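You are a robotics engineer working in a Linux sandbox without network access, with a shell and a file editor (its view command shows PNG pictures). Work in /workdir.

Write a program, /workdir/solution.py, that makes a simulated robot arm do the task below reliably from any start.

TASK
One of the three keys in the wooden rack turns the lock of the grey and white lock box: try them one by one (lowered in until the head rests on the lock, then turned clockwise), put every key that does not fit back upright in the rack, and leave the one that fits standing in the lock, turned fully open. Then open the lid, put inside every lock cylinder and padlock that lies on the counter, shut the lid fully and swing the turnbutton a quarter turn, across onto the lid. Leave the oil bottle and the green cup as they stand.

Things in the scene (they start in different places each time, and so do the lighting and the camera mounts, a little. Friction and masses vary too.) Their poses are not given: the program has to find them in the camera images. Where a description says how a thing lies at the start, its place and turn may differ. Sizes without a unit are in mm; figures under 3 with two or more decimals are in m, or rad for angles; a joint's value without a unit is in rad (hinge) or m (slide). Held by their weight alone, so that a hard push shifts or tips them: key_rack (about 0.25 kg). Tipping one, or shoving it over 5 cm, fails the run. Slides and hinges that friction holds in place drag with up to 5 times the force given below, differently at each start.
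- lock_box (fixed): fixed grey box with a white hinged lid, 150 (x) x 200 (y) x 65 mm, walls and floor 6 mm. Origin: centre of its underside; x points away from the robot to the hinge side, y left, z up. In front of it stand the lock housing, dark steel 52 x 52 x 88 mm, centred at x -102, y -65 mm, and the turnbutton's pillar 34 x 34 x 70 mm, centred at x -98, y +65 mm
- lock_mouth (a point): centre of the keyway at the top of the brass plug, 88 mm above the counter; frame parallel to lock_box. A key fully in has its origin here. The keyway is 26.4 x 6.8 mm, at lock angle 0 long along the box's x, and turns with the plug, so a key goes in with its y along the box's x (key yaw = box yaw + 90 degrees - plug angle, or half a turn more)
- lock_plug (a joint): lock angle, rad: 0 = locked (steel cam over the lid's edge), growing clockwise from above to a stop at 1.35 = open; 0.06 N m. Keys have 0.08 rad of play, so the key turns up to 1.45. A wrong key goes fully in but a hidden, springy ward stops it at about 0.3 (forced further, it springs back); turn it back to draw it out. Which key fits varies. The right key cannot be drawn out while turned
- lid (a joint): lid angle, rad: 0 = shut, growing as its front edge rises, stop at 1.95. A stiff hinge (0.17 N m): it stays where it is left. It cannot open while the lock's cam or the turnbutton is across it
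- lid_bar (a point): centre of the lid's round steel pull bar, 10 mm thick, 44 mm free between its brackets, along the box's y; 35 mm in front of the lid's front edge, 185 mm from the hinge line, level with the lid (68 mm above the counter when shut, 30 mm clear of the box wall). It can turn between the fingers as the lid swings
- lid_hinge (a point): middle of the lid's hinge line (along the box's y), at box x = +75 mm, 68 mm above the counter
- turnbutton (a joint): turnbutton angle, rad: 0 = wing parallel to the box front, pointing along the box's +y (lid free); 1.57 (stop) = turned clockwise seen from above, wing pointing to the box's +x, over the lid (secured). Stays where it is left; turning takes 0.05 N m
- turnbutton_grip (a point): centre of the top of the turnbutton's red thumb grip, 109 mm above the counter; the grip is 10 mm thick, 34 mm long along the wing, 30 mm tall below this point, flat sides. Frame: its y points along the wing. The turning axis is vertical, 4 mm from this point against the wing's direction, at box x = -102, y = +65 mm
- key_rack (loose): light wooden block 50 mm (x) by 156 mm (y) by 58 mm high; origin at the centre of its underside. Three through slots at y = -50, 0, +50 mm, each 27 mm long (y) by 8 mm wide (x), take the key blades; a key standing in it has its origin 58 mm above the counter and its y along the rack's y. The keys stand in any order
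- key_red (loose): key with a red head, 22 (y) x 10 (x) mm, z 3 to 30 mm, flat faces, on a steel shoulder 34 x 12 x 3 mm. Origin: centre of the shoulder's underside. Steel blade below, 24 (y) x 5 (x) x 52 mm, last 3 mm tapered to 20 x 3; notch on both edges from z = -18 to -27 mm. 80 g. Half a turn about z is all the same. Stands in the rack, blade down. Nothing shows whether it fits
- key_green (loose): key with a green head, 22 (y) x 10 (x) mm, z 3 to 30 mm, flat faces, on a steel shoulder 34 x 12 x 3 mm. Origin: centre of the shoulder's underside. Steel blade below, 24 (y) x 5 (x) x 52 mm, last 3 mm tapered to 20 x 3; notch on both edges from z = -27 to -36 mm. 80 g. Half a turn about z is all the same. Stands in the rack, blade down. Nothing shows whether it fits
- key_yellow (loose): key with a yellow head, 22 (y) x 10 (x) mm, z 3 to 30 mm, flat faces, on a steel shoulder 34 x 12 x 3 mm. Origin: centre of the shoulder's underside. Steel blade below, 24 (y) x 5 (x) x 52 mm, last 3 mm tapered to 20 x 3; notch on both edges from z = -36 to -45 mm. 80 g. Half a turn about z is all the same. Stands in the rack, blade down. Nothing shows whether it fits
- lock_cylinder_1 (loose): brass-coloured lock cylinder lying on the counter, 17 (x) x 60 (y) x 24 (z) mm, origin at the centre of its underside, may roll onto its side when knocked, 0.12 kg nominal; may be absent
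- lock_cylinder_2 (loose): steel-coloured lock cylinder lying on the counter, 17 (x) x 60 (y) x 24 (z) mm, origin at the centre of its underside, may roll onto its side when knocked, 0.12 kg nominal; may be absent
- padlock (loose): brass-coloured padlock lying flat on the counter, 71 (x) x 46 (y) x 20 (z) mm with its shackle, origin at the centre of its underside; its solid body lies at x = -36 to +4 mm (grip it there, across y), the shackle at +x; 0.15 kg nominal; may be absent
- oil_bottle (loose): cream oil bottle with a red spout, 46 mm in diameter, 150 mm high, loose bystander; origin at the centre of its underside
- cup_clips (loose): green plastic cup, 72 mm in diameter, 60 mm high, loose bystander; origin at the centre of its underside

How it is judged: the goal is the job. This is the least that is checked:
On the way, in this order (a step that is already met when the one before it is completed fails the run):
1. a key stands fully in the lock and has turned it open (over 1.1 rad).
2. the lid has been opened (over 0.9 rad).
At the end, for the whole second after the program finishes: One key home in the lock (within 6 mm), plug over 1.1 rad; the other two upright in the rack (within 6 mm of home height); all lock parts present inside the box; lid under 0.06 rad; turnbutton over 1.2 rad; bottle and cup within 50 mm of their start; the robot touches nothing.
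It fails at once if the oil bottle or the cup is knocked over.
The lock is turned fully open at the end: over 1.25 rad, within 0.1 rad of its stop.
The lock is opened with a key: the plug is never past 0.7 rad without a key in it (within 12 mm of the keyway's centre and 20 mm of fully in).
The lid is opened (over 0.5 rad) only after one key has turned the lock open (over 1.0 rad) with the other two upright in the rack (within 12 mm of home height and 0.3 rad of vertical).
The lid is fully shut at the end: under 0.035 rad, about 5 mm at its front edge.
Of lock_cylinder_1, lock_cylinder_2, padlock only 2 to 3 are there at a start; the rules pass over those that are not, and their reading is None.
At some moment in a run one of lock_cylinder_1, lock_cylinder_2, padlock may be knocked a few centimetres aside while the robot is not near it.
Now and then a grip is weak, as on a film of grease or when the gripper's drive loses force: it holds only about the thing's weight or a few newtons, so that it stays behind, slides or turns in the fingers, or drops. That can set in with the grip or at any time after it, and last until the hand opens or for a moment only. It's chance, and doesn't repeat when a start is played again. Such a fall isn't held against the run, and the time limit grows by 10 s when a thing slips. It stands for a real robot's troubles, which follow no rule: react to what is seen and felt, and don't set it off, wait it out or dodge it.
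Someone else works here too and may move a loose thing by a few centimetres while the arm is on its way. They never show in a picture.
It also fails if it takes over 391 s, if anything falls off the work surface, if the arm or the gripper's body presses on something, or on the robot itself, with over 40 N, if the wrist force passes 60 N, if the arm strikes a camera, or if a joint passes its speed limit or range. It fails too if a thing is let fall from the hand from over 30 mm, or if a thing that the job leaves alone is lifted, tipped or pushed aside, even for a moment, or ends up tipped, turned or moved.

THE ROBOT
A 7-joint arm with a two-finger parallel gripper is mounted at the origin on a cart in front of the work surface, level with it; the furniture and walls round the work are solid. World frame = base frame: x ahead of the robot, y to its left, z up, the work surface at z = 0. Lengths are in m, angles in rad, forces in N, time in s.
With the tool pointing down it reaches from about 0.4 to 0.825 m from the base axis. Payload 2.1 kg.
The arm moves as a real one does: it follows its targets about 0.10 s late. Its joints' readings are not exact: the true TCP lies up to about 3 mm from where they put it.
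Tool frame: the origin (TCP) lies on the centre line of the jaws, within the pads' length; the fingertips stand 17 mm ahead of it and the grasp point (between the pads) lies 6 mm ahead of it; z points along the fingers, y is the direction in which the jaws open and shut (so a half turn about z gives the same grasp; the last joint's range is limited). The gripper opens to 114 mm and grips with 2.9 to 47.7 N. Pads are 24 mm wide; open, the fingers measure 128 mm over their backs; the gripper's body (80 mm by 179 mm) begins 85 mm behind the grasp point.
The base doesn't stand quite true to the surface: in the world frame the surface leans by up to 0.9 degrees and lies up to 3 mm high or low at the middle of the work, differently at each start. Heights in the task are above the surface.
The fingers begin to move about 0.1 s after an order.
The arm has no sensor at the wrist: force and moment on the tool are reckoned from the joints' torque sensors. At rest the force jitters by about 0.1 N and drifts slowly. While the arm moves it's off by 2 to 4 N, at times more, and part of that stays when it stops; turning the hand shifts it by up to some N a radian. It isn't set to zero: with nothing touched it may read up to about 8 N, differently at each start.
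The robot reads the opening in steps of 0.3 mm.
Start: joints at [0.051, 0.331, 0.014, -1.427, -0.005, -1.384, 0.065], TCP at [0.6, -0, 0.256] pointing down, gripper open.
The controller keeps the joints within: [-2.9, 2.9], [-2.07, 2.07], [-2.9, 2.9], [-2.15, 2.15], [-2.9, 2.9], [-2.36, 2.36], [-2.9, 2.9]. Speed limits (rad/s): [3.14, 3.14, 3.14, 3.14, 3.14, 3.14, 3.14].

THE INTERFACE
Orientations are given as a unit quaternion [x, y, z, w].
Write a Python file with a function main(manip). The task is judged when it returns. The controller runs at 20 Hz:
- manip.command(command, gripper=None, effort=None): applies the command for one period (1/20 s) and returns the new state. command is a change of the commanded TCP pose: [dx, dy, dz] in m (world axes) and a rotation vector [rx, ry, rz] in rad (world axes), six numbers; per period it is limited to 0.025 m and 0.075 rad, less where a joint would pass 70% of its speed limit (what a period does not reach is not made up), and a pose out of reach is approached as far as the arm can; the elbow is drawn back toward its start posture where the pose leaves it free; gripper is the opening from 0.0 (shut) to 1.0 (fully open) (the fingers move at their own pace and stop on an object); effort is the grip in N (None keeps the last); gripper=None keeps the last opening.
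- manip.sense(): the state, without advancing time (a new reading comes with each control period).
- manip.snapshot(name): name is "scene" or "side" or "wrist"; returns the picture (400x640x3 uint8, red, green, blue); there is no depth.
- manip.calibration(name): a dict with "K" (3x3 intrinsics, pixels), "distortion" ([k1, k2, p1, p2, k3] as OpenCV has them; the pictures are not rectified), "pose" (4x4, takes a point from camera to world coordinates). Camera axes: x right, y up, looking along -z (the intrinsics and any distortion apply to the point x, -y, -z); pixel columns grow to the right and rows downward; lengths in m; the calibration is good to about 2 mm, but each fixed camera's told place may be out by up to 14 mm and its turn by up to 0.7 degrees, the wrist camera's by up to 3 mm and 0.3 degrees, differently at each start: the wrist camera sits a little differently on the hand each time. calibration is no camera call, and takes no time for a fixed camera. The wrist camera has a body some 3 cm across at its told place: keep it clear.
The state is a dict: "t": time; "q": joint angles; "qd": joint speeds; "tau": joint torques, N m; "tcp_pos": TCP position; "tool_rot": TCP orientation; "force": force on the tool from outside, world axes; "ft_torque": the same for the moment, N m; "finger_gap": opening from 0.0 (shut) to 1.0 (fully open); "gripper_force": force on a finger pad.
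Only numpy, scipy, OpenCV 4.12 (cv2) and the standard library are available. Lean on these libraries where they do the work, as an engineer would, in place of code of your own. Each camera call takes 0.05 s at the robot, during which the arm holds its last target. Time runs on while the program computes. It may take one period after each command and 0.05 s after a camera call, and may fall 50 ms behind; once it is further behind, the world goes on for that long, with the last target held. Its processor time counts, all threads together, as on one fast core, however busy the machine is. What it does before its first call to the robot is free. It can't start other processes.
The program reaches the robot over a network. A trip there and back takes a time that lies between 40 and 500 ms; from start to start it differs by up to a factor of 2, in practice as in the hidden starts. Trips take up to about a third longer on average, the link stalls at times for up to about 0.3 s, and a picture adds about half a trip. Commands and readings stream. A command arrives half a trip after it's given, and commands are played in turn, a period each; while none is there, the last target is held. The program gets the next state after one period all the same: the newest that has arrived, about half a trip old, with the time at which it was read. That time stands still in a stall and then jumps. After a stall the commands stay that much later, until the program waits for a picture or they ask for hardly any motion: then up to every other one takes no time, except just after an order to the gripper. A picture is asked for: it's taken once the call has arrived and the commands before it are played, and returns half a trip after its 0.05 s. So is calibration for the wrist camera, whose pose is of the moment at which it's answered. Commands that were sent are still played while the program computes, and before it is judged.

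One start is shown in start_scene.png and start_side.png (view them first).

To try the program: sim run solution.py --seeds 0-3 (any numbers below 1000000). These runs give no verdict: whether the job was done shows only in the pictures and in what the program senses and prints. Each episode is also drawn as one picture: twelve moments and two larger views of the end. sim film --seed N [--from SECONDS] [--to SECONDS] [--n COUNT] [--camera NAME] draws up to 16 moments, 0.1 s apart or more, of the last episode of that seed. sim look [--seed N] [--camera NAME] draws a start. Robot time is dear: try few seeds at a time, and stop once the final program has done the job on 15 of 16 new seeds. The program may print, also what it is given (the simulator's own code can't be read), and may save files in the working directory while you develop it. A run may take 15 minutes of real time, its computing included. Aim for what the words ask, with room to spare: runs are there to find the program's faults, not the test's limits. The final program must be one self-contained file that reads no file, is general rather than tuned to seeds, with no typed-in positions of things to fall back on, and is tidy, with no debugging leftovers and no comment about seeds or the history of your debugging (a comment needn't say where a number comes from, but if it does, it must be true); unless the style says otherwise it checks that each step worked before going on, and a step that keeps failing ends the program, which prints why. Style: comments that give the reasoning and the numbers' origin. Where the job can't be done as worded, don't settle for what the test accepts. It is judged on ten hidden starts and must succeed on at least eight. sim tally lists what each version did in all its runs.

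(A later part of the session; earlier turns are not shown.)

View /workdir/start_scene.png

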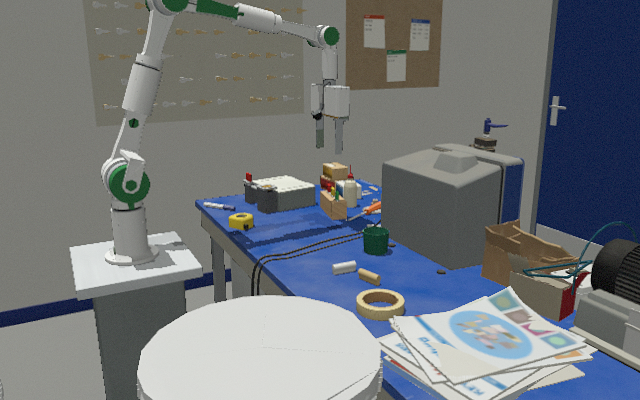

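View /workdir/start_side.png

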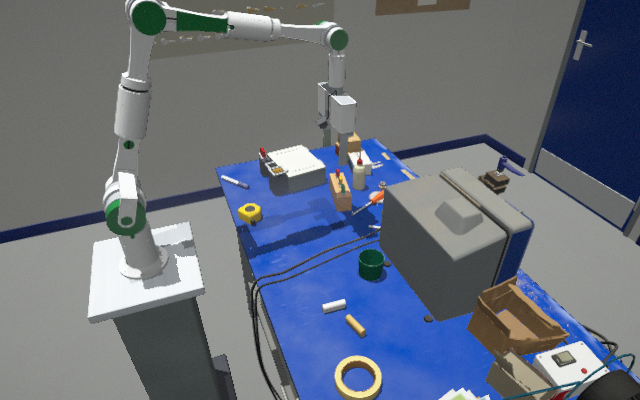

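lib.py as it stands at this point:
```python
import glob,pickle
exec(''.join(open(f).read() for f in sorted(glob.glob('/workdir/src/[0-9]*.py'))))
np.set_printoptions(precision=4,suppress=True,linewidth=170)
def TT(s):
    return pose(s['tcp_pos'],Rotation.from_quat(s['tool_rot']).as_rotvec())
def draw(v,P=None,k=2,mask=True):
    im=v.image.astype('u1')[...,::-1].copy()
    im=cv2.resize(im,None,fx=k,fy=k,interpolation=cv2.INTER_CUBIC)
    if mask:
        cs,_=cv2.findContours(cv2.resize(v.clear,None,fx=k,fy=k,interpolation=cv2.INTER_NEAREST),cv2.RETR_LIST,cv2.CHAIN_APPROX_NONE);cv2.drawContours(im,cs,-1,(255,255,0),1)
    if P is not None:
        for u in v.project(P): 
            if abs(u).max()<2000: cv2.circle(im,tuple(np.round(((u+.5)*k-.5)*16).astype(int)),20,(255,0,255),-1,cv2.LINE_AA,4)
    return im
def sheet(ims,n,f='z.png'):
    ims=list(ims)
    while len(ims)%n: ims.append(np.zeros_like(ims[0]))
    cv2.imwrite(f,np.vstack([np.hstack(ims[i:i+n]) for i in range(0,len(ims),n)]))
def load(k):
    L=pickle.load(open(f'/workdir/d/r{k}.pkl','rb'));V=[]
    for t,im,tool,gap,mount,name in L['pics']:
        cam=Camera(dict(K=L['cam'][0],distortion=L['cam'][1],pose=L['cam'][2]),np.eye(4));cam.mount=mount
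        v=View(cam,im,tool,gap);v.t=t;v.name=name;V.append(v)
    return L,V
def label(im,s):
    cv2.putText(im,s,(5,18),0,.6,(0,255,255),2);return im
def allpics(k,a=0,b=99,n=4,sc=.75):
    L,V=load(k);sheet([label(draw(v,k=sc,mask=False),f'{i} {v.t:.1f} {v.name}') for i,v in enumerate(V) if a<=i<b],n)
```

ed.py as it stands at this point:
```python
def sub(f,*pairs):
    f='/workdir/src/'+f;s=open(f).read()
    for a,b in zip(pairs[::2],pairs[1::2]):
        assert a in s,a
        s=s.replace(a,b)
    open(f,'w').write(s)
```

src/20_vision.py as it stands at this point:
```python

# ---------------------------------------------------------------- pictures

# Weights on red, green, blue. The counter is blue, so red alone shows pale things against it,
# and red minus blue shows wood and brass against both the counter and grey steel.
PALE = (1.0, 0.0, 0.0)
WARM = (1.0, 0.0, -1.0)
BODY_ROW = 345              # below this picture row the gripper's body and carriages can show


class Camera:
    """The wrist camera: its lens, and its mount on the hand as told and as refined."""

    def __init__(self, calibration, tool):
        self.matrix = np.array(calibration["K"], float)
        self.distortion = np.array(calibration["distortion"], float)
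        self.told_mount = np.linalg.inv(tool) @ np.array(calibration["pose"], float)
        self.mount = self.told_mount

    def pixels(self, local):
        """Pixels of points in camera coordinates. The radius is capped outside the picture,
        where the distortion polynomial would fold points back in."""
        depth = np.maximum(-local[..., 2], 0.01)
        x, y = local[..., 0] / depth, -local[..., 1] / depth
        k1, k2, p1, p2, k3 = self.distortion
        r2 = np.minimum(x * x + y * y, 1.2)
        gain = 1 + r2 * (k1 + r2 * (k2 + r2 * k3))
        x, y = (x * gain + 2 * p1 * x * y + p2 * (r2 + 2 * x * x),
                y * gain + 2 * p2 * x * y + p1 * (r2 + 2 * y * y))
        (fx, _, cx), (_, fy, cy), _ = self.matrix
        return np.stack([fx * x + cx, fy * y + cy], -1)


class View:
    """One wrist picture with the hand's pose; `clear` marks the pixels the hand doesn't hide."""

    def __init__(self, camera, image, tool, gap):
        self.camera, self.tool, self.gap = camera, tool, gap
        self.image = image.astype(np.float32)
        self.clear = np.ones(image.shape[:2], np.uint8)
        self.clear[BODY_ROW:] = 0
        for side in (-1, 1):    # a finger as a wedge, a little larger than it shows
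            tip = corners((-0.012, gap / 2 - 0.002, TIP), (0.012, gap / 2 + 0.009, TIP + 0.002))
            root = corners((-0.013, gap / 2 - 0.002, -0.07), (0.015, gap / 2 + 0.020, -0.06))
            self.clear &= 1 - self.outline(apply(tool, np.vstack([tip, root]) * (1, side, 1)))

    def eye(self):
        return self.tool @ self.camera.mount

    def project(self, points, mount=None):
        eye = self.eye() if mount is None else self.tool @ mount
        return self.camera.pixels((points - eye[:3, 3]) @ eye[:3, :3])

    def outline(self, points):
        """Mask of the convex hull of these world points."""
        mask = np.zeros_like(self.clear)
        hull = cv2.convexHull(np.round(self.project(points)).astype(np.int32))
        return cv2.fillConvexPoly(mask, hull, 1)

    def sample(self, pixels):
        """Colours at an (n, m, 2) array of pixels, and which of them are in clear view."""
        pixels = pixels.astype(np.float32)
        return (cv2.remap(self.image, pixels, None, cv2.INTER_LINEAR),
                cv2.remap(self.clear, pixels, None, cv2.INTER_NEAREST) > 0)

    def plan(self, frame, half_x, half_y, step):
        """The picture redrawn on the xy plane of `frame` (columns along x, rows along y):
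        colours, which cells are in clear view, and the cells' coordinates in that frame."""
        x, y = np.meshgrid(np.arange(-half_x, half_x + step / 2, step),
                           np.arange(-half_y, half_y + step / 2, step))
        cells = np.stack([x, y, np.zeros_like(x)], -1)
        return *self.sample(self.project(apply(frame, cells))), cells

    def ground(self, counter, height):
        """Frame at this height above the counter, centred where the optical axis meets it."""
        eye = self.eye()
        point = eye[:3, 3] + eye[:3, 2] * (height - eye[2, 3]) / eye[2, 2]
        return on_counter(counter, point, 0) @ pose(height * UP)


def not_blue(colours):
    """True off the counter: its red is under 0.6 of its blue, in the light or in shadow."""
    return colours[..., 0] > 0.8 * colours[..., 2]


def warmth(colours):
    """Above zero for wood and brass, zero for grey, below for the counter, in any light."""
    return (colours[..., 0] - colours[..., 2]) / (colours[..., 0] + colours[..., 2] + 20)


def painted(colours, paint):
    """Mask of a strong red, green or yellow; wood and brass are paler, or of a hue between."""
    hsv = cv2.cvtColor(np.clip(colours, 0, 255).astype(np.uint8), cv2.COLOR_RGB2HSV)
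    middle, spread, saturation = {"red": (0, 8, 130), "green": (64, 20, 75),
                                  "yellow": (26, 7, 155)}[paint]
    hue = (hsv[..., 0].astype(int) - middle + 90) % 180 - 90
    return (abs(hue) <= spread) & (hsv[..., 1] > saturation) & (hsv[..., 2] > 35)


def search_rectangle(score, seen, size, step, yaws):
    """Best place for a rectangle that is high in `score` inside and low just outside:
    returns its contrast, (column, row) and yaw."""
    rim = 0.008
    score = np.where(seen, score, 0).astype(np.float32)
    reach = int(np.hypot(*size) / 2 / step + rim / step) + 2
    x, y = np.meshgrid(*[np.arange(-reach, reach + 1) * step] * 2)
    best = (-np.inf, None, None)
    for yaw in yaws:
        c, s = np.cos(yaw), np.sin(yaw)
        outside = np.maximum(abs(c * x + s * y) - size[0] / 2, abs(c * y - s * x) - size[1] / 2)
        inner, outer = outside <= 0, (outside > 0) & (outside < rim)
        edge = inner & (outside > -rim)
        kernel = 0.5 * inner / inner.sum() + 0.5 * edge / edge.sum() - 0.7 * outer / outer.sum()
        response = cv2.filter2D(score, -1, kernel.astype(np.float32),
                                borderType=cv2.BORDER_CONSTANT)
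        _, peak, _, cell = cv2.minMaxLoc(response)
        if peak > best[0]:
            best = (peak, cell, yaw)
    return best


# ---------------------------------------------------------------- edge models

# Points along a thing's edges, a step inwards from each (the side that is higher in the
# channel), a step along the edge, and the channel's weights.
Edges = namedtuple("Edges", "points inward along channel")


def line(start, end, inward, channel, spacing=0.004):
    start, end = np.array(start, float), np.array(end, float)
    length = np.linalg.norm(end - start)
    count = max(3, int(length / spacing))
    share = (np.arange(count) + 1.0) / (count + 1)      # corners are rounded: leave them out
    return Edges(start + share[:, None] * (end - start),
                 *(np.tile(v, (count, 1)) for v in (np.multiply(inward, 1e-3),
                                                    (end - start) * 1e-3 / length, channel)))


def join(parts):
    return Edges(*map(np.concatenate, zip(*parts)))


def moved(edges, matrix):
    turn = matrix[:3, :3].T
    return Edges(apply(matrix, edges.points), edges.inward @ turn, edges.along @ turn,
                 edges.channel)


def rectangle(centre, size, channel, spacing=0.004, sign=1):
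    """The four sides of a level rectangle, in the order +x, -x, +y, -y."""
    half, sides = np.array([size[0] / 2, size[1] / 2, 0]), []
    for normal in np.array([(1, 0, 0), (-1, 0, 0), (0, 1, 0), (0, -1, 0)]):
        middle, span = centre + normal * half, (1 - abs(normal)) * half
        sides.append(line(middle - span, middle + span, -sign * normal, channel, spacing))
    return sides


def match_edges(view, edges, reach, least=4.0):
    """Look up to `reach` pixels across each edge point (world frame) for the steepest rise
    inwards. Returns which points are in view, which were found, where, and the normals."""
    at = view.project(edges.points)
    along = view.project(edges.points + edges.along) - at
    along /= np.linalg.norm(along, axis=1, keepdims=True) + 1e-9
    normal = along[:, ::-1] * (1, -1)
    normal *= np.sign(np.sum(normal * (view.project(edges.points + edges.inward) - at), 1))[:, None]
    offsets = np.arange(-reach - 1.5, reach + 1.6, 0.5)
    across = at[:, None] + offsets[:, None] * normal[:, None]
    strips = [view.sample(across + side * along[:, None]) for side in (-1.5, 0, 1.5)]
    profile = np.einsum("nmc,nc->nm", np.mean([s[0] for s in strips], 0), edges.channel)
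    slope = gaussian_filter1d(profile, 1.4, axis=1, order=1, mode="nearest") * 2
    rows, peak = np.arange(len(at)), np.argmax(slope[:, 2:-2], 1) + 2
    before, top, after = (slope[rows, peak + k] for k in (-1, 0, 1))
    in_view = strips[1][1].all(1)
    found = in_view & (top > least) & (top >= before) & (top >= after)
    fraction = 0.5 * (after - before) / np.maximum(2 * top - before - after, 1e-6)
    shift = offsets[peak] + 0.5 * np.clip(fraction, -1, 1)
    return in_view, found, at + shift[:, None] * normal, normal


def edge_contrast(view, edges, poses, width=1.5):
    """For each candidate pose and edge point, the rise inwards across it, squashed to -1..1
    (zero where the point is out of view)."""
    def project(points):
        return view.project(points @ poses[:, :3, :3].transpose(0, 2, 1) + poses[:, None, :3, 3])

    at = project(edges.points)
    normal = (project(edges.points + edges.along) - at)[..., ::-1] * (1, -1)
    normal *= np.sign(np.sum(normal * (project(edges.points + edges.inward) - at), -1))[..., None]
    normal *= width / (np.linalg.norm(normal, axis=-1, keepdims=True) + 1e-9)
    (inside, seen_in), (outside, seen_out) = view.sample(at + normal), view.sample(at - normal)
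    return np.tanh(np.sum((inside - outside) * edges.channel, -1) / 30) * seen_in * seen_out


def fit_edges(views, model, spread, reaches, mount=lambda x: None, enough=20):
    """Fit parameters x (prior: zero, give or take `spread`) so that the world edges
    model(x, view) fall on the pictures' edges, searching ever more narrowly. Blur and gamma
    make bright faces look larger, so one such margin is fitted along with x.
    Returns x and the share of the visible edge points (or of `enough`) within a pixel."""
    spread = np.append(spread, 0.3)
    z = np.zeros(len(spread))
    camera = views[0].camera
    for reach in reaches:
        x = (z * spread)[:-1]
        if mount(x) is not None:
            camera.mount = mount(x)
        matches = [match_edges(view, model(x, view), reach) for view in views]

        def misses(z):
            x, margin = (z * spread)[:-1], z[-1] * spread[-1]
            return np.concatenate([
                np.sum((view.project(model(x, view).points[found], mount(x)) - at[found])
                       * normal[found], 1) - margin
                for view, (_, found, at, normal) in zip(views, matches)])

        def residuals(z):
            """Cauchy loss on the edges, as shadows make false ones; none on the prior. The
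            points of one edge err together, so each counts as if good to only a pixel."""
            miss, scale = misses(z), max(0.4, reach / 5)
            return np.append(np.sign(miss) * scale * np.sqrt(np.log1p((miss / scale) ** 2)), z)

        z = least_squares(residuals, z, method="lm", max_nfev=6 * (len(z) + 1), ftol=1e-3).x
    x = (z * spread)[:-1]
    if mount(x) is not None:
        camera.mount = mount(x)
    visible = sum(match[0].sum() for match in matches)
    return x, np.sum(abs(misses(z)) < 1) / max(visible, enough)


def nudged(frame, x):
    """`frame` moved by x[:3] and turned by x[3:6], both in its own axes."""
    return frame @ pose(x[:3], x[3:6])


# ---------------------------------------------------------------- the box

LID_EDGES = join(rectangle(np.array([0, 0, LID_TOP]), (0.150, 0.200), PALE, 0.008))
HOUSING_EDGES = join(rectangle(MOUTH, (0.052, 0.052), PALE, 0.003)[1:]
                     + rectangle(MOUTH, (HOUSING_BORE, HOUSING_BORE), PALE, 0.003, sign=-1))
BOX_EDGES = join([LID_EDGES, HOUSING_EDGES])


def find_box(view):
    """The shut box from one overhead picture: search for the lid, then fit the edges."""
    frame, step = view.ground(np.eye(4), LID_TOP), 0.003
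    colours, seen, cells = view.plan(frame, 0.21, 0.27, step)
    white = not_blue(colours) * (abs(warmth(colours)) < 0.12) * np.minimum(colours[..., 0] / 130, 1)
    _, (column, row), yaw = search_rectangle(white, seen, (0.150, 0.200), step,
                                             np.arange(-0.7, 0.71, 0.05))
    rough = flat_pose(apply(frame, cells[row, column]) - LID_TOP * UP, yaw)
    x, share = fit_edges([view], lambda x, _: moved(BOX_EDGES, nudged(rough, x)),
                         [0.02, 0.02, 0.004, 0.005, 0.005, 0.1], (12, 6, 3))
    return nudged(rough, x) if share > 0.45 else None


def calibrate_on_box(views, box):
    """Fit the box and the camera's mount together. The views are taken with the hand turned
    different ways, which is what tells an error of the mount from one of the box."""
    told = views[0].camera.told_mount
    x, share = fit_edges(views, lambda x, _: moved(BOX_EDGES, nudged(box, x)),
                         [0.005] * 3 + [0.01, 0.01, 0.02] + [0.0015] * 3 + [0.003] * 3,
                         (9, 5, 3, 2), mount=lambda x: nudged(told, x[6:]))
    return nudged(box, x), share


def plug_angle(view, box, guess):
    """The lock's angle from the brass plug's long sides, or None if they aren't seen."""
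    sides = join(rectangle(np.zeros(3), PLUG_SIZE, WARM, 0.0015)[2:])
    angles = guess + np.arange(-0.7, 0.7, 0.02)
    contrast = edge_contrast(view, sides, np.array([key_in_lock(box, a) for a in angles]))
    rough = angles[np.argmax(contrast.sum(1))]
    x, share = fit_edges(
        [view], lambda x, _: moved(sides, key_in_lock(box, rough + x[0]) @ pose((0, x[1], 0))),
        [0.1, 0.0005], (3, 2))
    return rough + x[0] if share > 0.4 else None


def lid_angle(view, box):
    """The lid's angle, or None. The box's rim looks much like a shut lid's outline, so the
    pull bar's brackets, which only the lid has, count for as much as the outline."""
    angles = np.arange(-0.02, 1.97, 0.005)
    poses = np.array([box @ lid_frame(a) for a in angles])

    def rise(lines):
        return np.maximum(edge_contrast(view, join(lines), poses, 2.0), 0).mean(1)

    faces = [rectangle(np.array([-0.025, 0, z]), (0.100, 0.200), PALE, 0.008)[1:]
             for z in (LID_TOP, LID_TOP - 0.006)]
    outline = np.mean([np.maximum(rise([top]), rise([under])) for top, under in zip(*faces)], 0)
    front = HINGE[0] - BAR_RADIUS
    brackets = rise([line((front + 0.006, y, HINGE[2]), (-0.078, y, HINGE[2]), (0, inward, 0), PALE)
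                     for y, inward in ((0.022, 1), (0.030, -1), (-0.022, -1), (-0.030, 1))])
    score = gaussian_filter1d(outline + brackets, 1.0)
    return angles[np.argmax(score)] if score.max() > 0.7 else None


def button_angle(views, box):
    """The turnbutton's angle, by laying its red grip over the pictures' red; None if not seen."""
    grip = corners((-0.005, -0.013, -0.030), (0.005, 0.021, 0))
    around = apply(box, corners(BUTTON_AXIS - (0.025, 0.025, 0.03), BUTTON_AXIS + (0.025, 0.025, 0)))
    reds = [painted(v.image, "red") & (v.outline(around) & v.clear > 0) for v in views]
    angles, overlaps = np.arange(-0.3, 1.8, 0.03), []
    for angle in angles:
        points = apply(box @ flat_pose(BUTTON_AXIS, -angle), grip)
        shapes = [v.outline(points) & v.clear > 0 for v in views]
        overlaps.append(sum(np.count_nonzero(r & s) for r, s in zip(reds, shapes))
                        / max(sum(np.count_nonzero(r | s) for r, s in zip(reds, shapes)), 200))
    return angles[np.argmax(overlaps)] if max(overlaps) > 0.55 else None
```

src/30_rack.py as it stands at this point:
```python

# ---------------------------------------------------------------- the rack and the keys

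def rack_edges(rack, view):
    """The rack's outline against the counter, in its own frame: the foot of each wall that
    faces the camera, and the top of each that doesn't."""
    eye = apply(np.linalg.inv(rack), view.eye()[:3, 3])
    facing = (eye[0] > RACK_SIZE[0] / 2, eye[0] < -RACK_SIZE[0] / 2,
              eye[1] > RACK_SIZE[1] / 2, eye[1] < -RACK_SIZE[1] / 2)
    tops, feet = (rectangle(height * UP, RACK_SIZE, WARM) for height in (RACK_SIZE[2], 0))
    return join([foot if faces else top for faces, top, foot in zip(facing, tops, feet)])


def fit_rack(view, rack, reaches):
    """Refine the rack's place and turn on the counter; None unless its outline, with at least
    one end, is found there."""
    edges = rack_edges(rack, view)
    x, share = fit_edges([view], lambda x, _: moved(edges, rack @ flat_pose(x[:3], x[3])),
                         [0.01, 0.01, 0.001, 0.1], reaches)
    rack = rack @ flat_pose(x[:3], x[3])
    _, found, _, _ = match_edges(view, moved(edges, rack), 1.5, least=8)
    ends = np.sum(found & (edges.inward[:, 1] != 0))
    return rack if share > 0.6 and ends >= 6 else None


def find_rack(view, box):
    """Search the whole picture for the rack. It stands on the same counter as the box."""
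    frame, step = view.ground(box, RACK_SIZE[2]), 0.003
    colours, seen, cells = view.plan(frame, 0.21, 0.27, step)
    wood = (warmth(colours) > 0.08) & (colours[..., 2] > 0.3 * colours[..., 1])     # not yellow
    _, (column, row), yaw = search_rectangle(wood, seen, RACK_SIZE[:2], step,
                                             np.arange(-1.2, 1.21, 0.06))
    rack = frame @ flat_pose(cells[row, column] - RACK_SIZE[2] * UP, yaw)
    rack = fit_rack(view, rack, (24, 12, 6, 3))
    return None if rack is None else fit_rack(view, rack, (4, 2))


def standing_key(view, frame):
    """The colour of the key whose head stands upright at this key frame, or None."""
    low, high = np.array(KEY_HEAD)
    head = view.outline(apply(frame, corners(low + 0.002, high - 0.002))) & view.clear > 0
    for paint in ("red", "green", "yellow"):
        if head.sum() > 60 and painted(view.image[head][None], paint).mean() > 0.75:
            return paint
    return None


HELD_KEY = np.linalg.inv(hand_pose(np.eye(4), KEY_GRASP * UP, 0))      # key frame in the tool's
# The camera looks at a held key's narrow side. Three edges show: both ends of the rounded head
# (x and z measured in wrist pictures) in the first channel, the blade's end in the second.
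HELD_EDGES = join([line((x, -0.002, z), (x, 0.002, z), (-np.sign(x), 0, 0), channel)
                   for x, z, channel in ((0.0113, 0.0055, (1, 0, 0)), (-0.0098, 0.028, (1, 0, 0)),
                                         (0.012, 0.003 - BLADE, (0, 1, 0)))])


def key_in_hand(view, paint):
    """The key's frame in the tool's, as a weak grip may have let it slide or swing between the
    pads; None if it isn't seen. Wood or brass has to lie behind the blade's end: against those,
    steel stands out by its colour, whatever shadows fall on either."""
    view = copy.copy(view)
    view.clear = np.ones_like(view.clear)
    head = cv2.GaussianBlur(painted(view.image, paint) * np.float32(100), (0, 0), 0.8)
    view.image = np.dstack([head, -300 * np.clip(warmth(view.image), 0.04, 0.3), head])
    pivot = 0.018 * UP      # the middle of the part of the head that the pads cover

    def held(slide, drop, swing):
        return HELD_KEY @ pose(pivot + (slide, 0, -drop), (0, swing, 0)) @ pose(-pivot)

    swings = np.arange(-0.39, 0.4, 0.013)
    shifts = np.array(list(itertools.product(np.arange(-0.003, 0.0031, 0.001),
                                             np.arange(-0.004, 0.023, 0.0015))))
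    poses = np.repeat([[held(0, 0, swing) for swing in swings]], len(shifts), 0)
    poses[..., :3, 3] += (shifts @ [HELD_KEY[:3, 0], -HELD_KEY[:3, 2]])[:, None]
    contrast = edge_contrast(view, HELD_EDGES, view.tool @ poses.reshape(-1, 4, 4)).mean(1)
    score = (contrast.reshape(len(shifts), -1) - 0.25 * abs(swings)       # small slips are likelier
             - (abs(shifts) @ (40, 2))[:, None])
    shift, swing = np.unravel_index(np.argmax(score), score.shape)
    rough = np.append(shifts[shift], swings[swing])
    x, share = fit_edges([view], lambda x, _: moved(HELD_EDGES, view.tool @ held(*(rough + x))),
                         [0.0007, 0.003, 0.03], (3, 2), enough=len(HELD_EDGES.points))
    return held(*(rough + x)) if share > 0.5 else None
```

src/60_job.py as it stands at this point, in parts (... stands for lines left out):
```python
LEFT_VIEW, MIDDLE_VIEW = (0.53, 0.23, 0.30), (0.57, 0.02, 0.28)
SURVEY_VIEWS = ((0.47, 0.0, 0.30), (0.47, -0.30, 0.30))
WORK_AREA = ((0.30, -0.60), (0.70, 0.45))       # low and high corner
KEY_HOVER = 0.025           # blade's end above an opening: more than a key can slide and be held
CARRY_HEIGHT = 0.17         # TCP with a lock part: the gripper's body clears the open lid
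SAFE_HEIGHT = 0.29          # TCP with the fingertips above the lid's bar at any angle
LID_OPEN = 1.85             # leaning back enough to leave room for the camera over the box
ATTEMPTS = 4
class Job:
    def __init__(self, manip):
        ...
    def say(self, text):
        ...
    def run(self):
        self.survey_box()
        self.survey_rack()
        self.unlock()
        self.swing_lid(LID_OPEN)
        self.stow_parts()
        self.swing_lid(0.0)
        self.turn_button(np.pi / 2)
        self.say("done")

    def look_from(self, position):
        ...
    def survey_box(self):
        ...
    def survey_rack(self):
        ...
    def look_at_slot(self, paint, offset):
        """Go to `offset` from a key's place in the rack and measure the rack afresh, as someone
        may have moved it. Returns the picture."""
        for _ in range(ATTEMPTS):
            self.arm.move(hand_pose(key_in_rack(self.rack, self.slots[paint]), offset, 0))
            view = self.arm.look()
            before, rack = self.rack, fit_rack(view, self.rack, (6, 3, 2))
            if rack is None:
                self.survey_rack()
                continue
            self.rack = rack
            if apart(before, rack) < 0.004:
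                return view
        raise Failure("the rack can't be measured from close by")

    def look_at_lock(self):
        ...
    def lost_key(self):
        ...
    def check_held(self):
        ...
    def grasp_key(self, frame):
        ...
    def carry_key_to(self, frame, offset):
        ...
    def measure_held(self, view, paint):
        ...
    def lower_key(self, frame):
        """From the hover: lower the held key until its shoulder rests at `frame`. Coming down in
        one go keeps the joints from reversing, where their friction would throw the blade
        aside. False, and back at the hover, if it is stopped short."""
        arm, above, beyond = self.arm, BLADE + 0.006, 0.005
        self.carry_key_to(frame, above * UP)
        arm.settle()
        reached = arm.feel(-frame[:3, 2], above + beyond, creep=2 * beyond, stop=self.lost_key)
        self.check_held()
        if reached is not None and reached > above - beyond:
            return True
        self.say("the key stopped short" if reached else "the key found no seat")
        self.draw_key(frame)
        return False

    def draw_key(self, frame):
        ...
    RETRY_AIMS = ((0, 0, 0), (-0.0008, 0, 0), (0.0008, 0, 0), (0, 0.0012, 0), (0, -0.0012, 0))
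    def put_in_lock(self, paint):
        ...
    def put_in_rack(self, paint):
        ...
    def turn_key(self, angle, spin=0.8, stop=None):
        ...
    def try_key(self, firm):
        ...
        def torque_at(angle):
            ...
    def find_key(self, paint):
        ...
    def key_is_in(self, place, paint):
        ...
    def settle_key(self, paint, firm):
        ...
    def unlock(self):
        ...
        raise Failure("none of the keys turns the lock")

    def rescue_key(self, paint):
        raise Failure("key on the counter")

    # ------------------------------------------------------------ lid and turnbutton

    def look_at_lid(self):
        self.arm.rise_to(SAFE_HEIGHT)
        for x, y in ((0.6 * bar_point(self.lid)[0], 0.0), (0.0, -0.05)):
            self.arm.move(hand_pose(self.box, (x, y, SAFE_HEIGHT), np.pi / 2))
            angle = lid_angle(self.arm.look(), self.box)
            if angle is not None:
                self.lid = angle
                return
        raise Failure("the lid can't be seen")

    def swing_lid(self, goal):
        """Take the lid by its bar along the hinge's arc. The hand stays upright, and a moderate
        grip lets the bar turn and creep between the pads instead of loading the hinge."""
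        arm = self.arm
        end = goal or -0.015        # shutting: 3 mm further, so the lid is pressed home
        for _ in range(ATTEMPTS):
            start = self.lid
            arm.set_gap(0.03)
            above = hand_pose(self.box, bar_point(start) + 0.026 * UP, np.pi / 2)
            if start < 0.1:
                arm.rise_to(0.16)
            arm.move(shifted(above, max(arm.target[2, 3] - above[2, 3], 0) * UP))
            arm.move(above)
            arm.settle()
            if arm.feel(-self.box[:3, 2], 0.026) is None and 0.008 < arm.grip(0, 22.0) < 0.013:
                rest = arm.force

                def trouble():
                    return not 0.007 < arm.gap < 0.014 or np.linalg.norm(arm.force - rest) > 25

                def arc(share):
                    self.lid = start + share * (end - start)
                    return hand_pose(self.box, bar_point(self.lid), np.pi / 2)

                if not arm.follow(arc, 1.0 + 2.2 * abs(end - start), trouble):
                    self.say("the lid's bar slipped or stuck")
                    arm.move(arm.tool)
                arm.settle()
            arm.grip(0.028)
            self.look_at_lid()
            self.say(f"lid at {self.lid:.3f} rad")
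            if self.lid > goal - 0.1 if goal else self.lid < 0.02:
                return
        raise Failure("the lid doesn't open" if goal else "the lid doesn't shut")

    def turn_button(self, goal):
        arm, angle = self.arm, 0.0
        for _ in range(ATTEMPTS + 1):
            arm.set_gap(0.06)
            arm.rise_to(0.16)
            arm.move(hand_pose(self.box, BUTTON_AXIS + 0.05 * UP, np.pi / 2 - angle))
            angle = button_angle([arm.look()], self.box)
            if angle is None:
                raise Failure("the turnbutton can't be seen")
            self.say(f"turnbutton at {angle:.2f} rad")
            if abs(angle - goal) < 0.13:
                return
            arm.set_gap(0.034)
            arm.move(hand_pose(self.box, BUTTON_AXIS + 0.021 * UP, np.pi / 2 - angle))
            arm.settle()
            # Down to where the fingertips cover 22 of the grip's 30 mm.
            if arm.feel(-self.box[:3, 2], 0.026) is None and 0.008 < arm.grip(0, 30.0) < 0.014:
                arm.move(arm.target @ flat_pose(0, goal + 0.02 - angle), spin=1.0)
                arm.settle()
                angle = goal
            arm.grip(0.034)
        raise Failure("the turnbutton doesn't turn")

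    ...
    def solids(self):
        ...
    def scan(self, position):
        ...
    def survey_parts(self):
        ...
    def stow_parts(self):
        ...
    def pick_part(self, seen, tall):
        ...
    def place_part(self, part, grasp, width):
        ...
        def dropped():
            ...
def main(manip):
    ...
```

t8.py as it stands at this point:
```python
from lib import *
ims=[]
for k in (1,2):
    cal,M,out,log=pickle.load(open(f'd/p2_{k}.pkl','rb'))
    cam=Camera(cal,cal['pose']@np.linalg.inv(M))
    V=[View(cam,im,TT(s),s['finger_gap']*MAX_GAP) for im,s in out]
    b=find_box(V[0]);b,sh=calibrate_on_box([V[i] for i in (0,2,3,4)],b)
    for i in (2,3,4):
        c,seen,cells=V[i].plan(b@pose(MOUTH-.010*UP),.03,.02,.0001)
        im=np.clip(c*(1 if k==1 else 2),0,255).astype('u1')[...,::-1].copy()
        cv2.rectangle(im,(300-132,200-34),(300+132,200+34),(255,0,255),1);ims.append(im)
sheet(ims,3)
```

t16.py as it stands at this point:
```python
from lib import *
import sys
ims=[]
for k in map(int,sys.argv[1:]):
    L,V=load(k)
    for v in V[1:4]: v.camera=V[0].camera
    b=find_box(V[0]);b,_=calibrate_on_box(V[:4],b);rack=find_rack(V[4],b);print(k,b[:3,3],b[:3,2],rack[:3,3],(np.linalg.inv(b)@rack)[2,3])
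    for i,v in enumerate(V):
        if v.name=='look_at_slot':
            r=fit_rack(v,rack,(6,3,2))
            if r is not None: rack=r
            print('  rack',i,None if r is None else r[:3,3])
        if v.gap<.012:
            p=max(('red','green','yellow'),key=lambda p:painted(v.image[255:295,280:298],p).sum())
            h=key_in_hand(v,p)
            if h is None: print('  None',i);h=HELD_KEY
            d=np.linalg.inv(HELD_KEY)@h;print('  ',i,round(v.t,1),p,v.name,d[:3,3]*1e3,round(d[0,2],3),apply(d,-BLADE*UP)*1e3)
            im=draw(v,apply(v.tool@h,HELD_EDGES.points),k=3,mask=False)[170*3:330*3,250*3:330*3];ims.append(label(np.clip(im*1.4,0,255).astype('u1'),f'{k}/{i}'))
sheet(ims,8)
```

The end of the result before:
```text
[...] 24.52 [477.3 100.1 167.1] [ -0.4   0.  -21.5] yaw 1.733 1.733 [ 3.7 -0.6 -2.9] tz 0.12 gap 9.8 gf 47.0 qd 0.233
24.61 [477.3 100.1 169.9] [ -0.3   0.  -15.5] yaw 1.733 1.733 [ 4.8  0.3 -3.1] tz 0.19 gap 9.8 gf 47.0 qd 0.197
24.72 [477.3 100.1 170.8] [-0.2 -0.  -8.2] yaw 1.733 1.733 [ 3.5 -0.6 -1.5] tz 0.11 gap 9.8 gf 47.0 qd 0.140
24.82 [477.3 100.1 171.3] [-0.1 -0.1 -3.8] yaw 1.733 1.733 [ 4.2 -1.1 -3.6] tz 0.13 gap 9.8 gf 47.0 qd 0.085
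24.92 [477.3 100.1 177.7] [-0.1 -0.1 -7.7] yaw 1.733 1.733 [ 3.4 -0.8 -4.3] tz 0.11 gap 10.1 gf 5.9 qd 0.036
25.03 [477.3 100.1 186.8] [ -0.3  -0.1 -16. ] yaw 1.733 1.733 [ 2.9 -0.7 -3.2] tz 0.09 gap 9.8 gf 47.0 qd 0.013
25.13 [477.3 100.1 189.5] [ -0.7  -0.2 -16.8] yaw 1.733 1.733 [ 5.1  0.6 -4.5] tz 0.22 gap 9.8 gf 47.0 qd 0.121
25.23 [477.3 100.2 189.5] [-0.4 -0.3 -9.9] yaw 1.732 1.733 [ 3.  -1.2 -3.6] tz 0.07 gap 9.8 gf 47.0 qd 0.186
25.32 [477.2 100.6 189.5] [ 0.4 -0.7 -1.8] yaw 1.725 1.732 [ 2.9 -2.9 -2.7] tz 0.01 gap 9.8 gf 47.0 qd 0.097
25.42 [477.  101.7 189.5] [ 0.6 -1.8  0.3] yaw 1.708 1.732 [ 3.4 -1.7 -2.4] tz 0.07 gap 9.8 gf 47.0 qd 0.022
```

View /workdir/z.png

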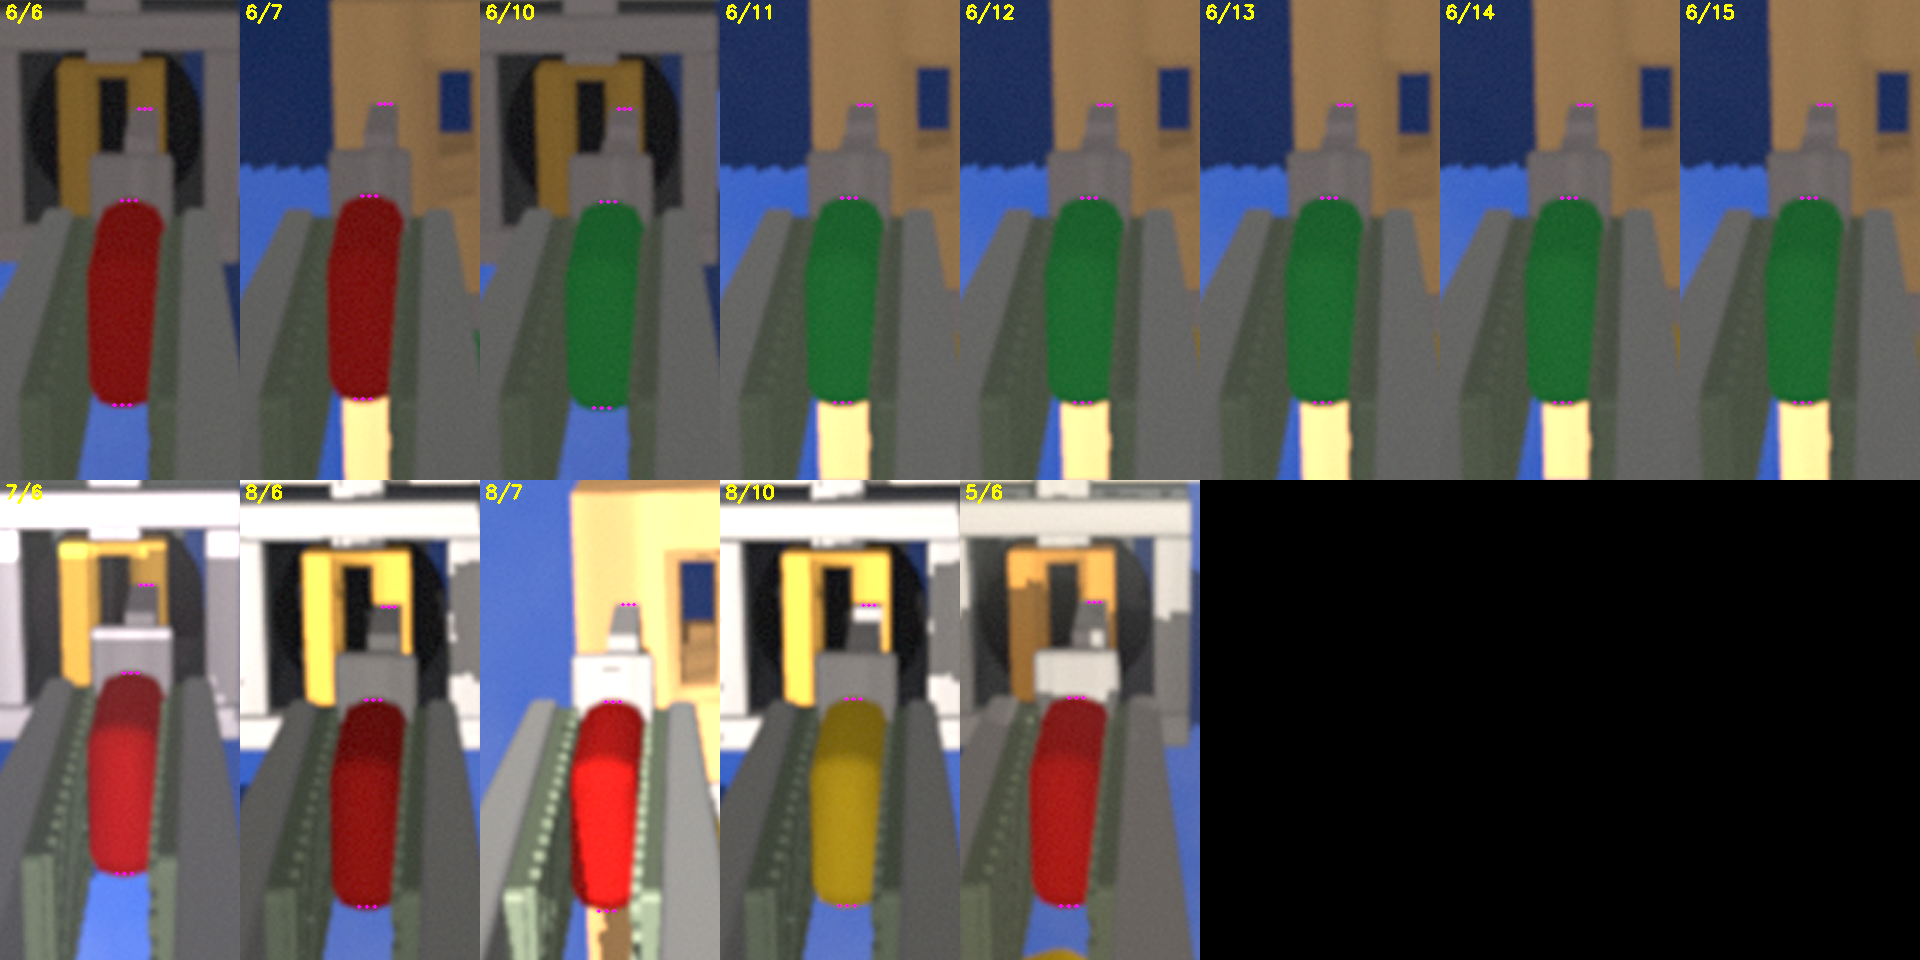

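```bash
cd /workdir; cat > t17.py <<'E'
from lib import *
import sys
for k in map(int,sys.argv[1:]):
    L=pickle.load(open(f'd/r{k}.pkl','rb'));S=[s for s,T in L['states']];out=[];i=0
    gf=np.array([s['gripper_force'] for s in S]);gap=np.array([s['finger_gap']*114 for s in S]);t=np.array([s['t'] for s in S])
    for i in range(4,len(S)-12):
        if gf[i]<.6*gf[i-1] and gf[i-1]>10 and gap[i+8]<gap[i-1]+3: out.append((float(round(t[i],1)),gf[i-1:i+6].round().astype(int).tolist(),float(gap[i-1].round(1)),float(gap[i+10].round(1))))
    print(k,out)
E
python3 t17.py 0 1 2 3 4 5 6 7 8
```

```text
0 []
1 []
2 [(79.4, [47, 13, 10, 10, 9, 9, 9], 9.8, 10.1)]
3 []
4 []
5 []
6 [(25.7, [47, 15, 8, 47, 47, 47, 47], 9.8, 9.8), (25.8, [15, 8, 47, 47, 47, 47, 47], 10.1, 9.8)]
7 [(24.9, [47, 15, 6, 47, 47, 47, 47], 9.8, 9.8), (24.9, [15, 6, 47, 47, 47, 47, 47], 10.1, 9.8)]
8 []
```

```bash
cd /workdir; python3 - <<'E'
from ed import sub
s=open('src/20_vision.py').read()
a=s.index('def lid_angle');b=s.index('def button_angle')
s=s[:a]+'''def lid_angle(view, box, low, high):
    """The lid's angle between these bounds, to about 0.02 rad, or None. The box's rim looks much
    like a shut lid's outline, so the pull bar, which only the lid has, must show as well."""
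    angles = np.arange(max(low, -0.01), min(high, 1.96), 0.005)
    poses = np.array([box @ lid_frame(angle) for angle in angles])
    eye = view.eye()[:3, 3]

    def strength(edges, poses):
        return abs(edge_contrast(view, edges, poses, 2.0)).mean(1)

    top, under = ([strength(side, poses) for side in
                   rectangle(np.array([-0.025, 0, z]), (0.100, 0.200), PALE, 0.008)[1:]]
                  for z in (LID_TOP, LID_TOP - 0.006))
    from_above = np.sum((eye - apply(box, HINGE)) * poses[:, :3, 2], 1) > 0
    outline = np.where(from_above, top, under).mean(0)
    bars = []
    for angle in angles:        # the round bar's outline lies square to the line of sight
        sight = apply(np.linalg.inv(box), eye) - bar_point(angle)
        bars.append(box @ pose(bar_point(angle), (0, np.arctan2(sight[0], sight[2]), 0)))
    bar = np.minimum(*(strength(line((x, -0.022, 0), (x, 0.022, 0), (1, 0, 0), PALE), np.array(bars))
                       for x in (-0.005, 0.005)))
    score = gaussian_filter1d(outline * (bar + 0.2), 1.5)
    return angles[np.argmax(score)] if score.max() > 0.2 else None


def lid_ajar(view, box):
    """The angle of a lid that is nearly shut, to about 0.005 rad; None if it isn't near."""
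    x, share = fit_edges([view], lambda x, _: moved(LID_EDGES, box @ pose(x[1:]) @ lid_frame(x[0])),
                         [0.1, 0.001, 0.001, 0.0007], (12, 5, 2))
    return x[0] if share > 0.5 else None


'''+s[b:]
open('src/20_vision.py','w').write(s)

sub('30_rack.py','def fit_rack(view, rack, reaches):','def fit_rack(view, box, rack, reaches):',
'''    edges = rack_edges(rack, view)
''','''    rack = on_counter(box, rack[:3, 3], yaw_of(rack))
    edges = rack_edges(rack, view)
''','[0.01, 0.01, 0.001, 0.1]','[0.01, 0.01, 0.001, 0.1]','fit_rack(view, rack,','fit_rack(view, box, rack,')
s=open('src/60_job.py').read()
a=s.index('    def look_at_lid');b=s.index('    def turn_button')
s=s[:a]+'''    def look_at_lid(self, low, high):
        """Measure the lid, which is known to be between these angles."""
        self.arm.rise_to(SAFE_HEIGHT)
        self.arm.set_gap(MAX_GAP)
        for x, y in ((0.7 * bar_point((low + high) / 2)[0], -0.03), (0.0, -0.06)):
            self.arm.move(hand_pose(self.box, (x, y, SAFE_HEIGHT), np.pi / 2))
            angle = lid_angle(self.arm.look(), self.box, low - 0.1, high + 0.1)
            if angle is not None:
                self.lid = angle
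                self.say(f"lid seen at {angle:.2f} rad")
                return
        raise Failure("the lid can't be seen")

    def swing_lid(self, goal):
        """Take the lid by its bar along the hinge's arc; True, with the bar still held, if it
        came along. The hand stays upright and the bar turns between the pads."""
        arm, start, reach = self.arm, self.lid, 0.0
        arm.set_gap(0.03)
        arm.rise_to(0.16)
        above = hand_pose(self.box, bar_point(start) + 0.026 * UP, np.pi / 2)
        arm.move(shifted(above, max(arm.target[2, 3] - above[2, 3], 0) * UP))
        arm.move(above)
        arm.settle()
        if arm.feel(-self.box[:3, 2], 0.026) is not None:
            return False
        rest = arm.force

        def trouble():
            return not 0.007 < arm.gap < 0.014 or np.linalg.norm(arm.force - rest) > 28

        def arc(share):
            """A pull towards the hinge or a push from it only shows that the arc is a little
            out, so yield to it, slowly enough for the link's delay."""
            nonlocal reach
            self.lid = start + share * (goal - start)
            outward = (bar_point(self.lid) - HINGE) / BAR_RADIUS
            load = (arm.force - rest) @ self.box[:3, :3] @ outward
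            reach = np.clip(reach + 3e-4 * PERIOD * (load - np.clip(load, -3, 3)), -0.006, 0.006)
            return hand_pose(self.box, bar_point(self.lid) + reach * outward, np.pi / 2)

        arm.grip(0, 20.0)       # four times the hinge's greatest drag at the bar
        if trouble() or not arm.follow(arc, 1.0 + 2.4 * abs(goal - start), trouble):
            self.say("the lid's bar slipped or stuck")
            arm.move(arm.tool)
            return False
        arm.settle()
        return not trouble()

    def open_lid(self):
        for _ in range(ATTEMPTS):
            start, held = self.lid, self.swing_lid(LID_OPEN)
            self.arm.grip(0.028)
            if not held:
                self.look_at_lid(start, self.lid)
            if self.lid > LID_OPEN - 0.05:
                self.say("lid open")
                return
        raise Failure("the lid doesn't open")

    def shut_lid(self):
        arm = self.arm
        for _ in range(ATTEMPTS):
            start, held = self.lid, self.swing_lid(0.04)
            if held:            # the last 7 mm by feel, until the lid bears on the box
                arm.feel(-self.box[:3, 2], 0.018, limit=10.0, creep=0.018)
            arm.grip(0.028)
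            if held:
                arm.rise_to(0.16)
                arm.set_gap(MAX_GAP)
                arm.move(hand_pose(self.box, (-0.05, 0, 0.16), 0))
                angle = lid_ajar(arm.look(), self.box)
                if angle is not None and angle < 0.02:
                    self.lid = 0.0
                    self.say(f"lid shut ({angle:.3f} rad)")
                    return
            self.look_at_lid(0.0 if held else self.lid, 0.25 if held else start)
        raise Failure("the lid doesn't shut")

'''+s[b:]
open('src/60_job.py','w').write(s)
sub('60_job.py','self.swing_lid(LID_OPEN)\n        self.stow','self.open_lid()\n        self.stow','self.swing_lid(0.0)','self.shut_lid()',
'fit_rack(view, self.rack,','fit_rack(view, self.box, self.rack,',
'''        arm, above, beyond = self.arm, BLADE + 0.006, 0.005
''','''        arm, above = self.arm, BLADE + 0.006
        early, late = 0.0055, 0.009     # the seat's height is uncertain; the last notch is 8 mm off
''','above + beyond, creep=2 * beyond, stop=self.lost_key','above + late, creep=early + late, stop=self.lost_key','''reached is not None and reached > above - beyond:
            return True''','''reached is not None and reached > above - early:
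            return True''',
'''        arm, angle = self.arm, 0.0
''','''        arm, angle = self.arm, 0.8
''')
s=open('hook.py').read()
s+='''
_feel=Arm.feel
def _f(self,way,distance,*a,**k):
    r=_feel(self,way,distance,*a,**k); n=_tb.extract_stack()[-2].name
    if r is not None or n not in('grasp_key','draw_key','swing_lid','turn_button'): print('        feel',n,round(self.state['t'],1),'dist %.1f'%(distance*1e3),None if r is None else round(r*1e3,1))
    return r
Arm.feel=_f
'''
open('hook.py','w').write(s)
E
sed -i 's/fit_rack(v,rack/fit_rack(v,b,rack/' t16.py
cat > t18.py <<'E'
from lib import *
import time
for k in (3,5,7,8):
    L,V=load(k)
    for v in V[1:4]: v.camera=V[0].camera
    b=find_box(V[0]);b,_=calibrate_on_box(V[:4],b)
    print(k,'ajar',[lid_ajar(v,b) for v in (V[0],V[2])],[lid_angle(v,b,-1,3) for v in V if v.name=='look_at_lid'])
for k in (1,2):
    cal,M,out,log=pickle.load(open(f'd/p2_{k}.pkl','rb'))
    cam=Camera(cal,cal['pose']@np.linalg.inv(M))
    V=[View(cam,im,TT(s),s['finger_gap']*MAX_GAP) for im,s in out]
    b=find_box(V[0]);b,_=calibrate_on_box([V[i] for i in (0,2,3,4)],b);print(lid_ajar(V[6],b))
E
python3 t18.py
```

```text
3 ajar [np.float64(-0.0049097377023054915), np.float64(0.0015057664050566345)] [np.float64(1.87), np.float64(0.004999999999999999)]
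5 ajar [np.float64(-0.0005398796522247557), np.float64(-0.0014542270506928683)] [None, None, None, None]
7 ajar [np.float64(-0.006573700497319115), np.float64(-0.0019859502087646945)] [np.float64(1.85), np.float64(0.015000000000000001), np.float64(0.025), np.float64(0.015000000000000001), np.float64(0.015000000000000001)]
8 ajar [np.float64(-0.0031076513534429922), np.float64(-0.0009502819490334384)] [np.float64(1.865), np.float64(0.0), np.float64(-0.005), np.float64(0.015000000000000001), np.float64(0.015000000000000001)]
-0.0022648652708135825
-0.0007318572495706458
```

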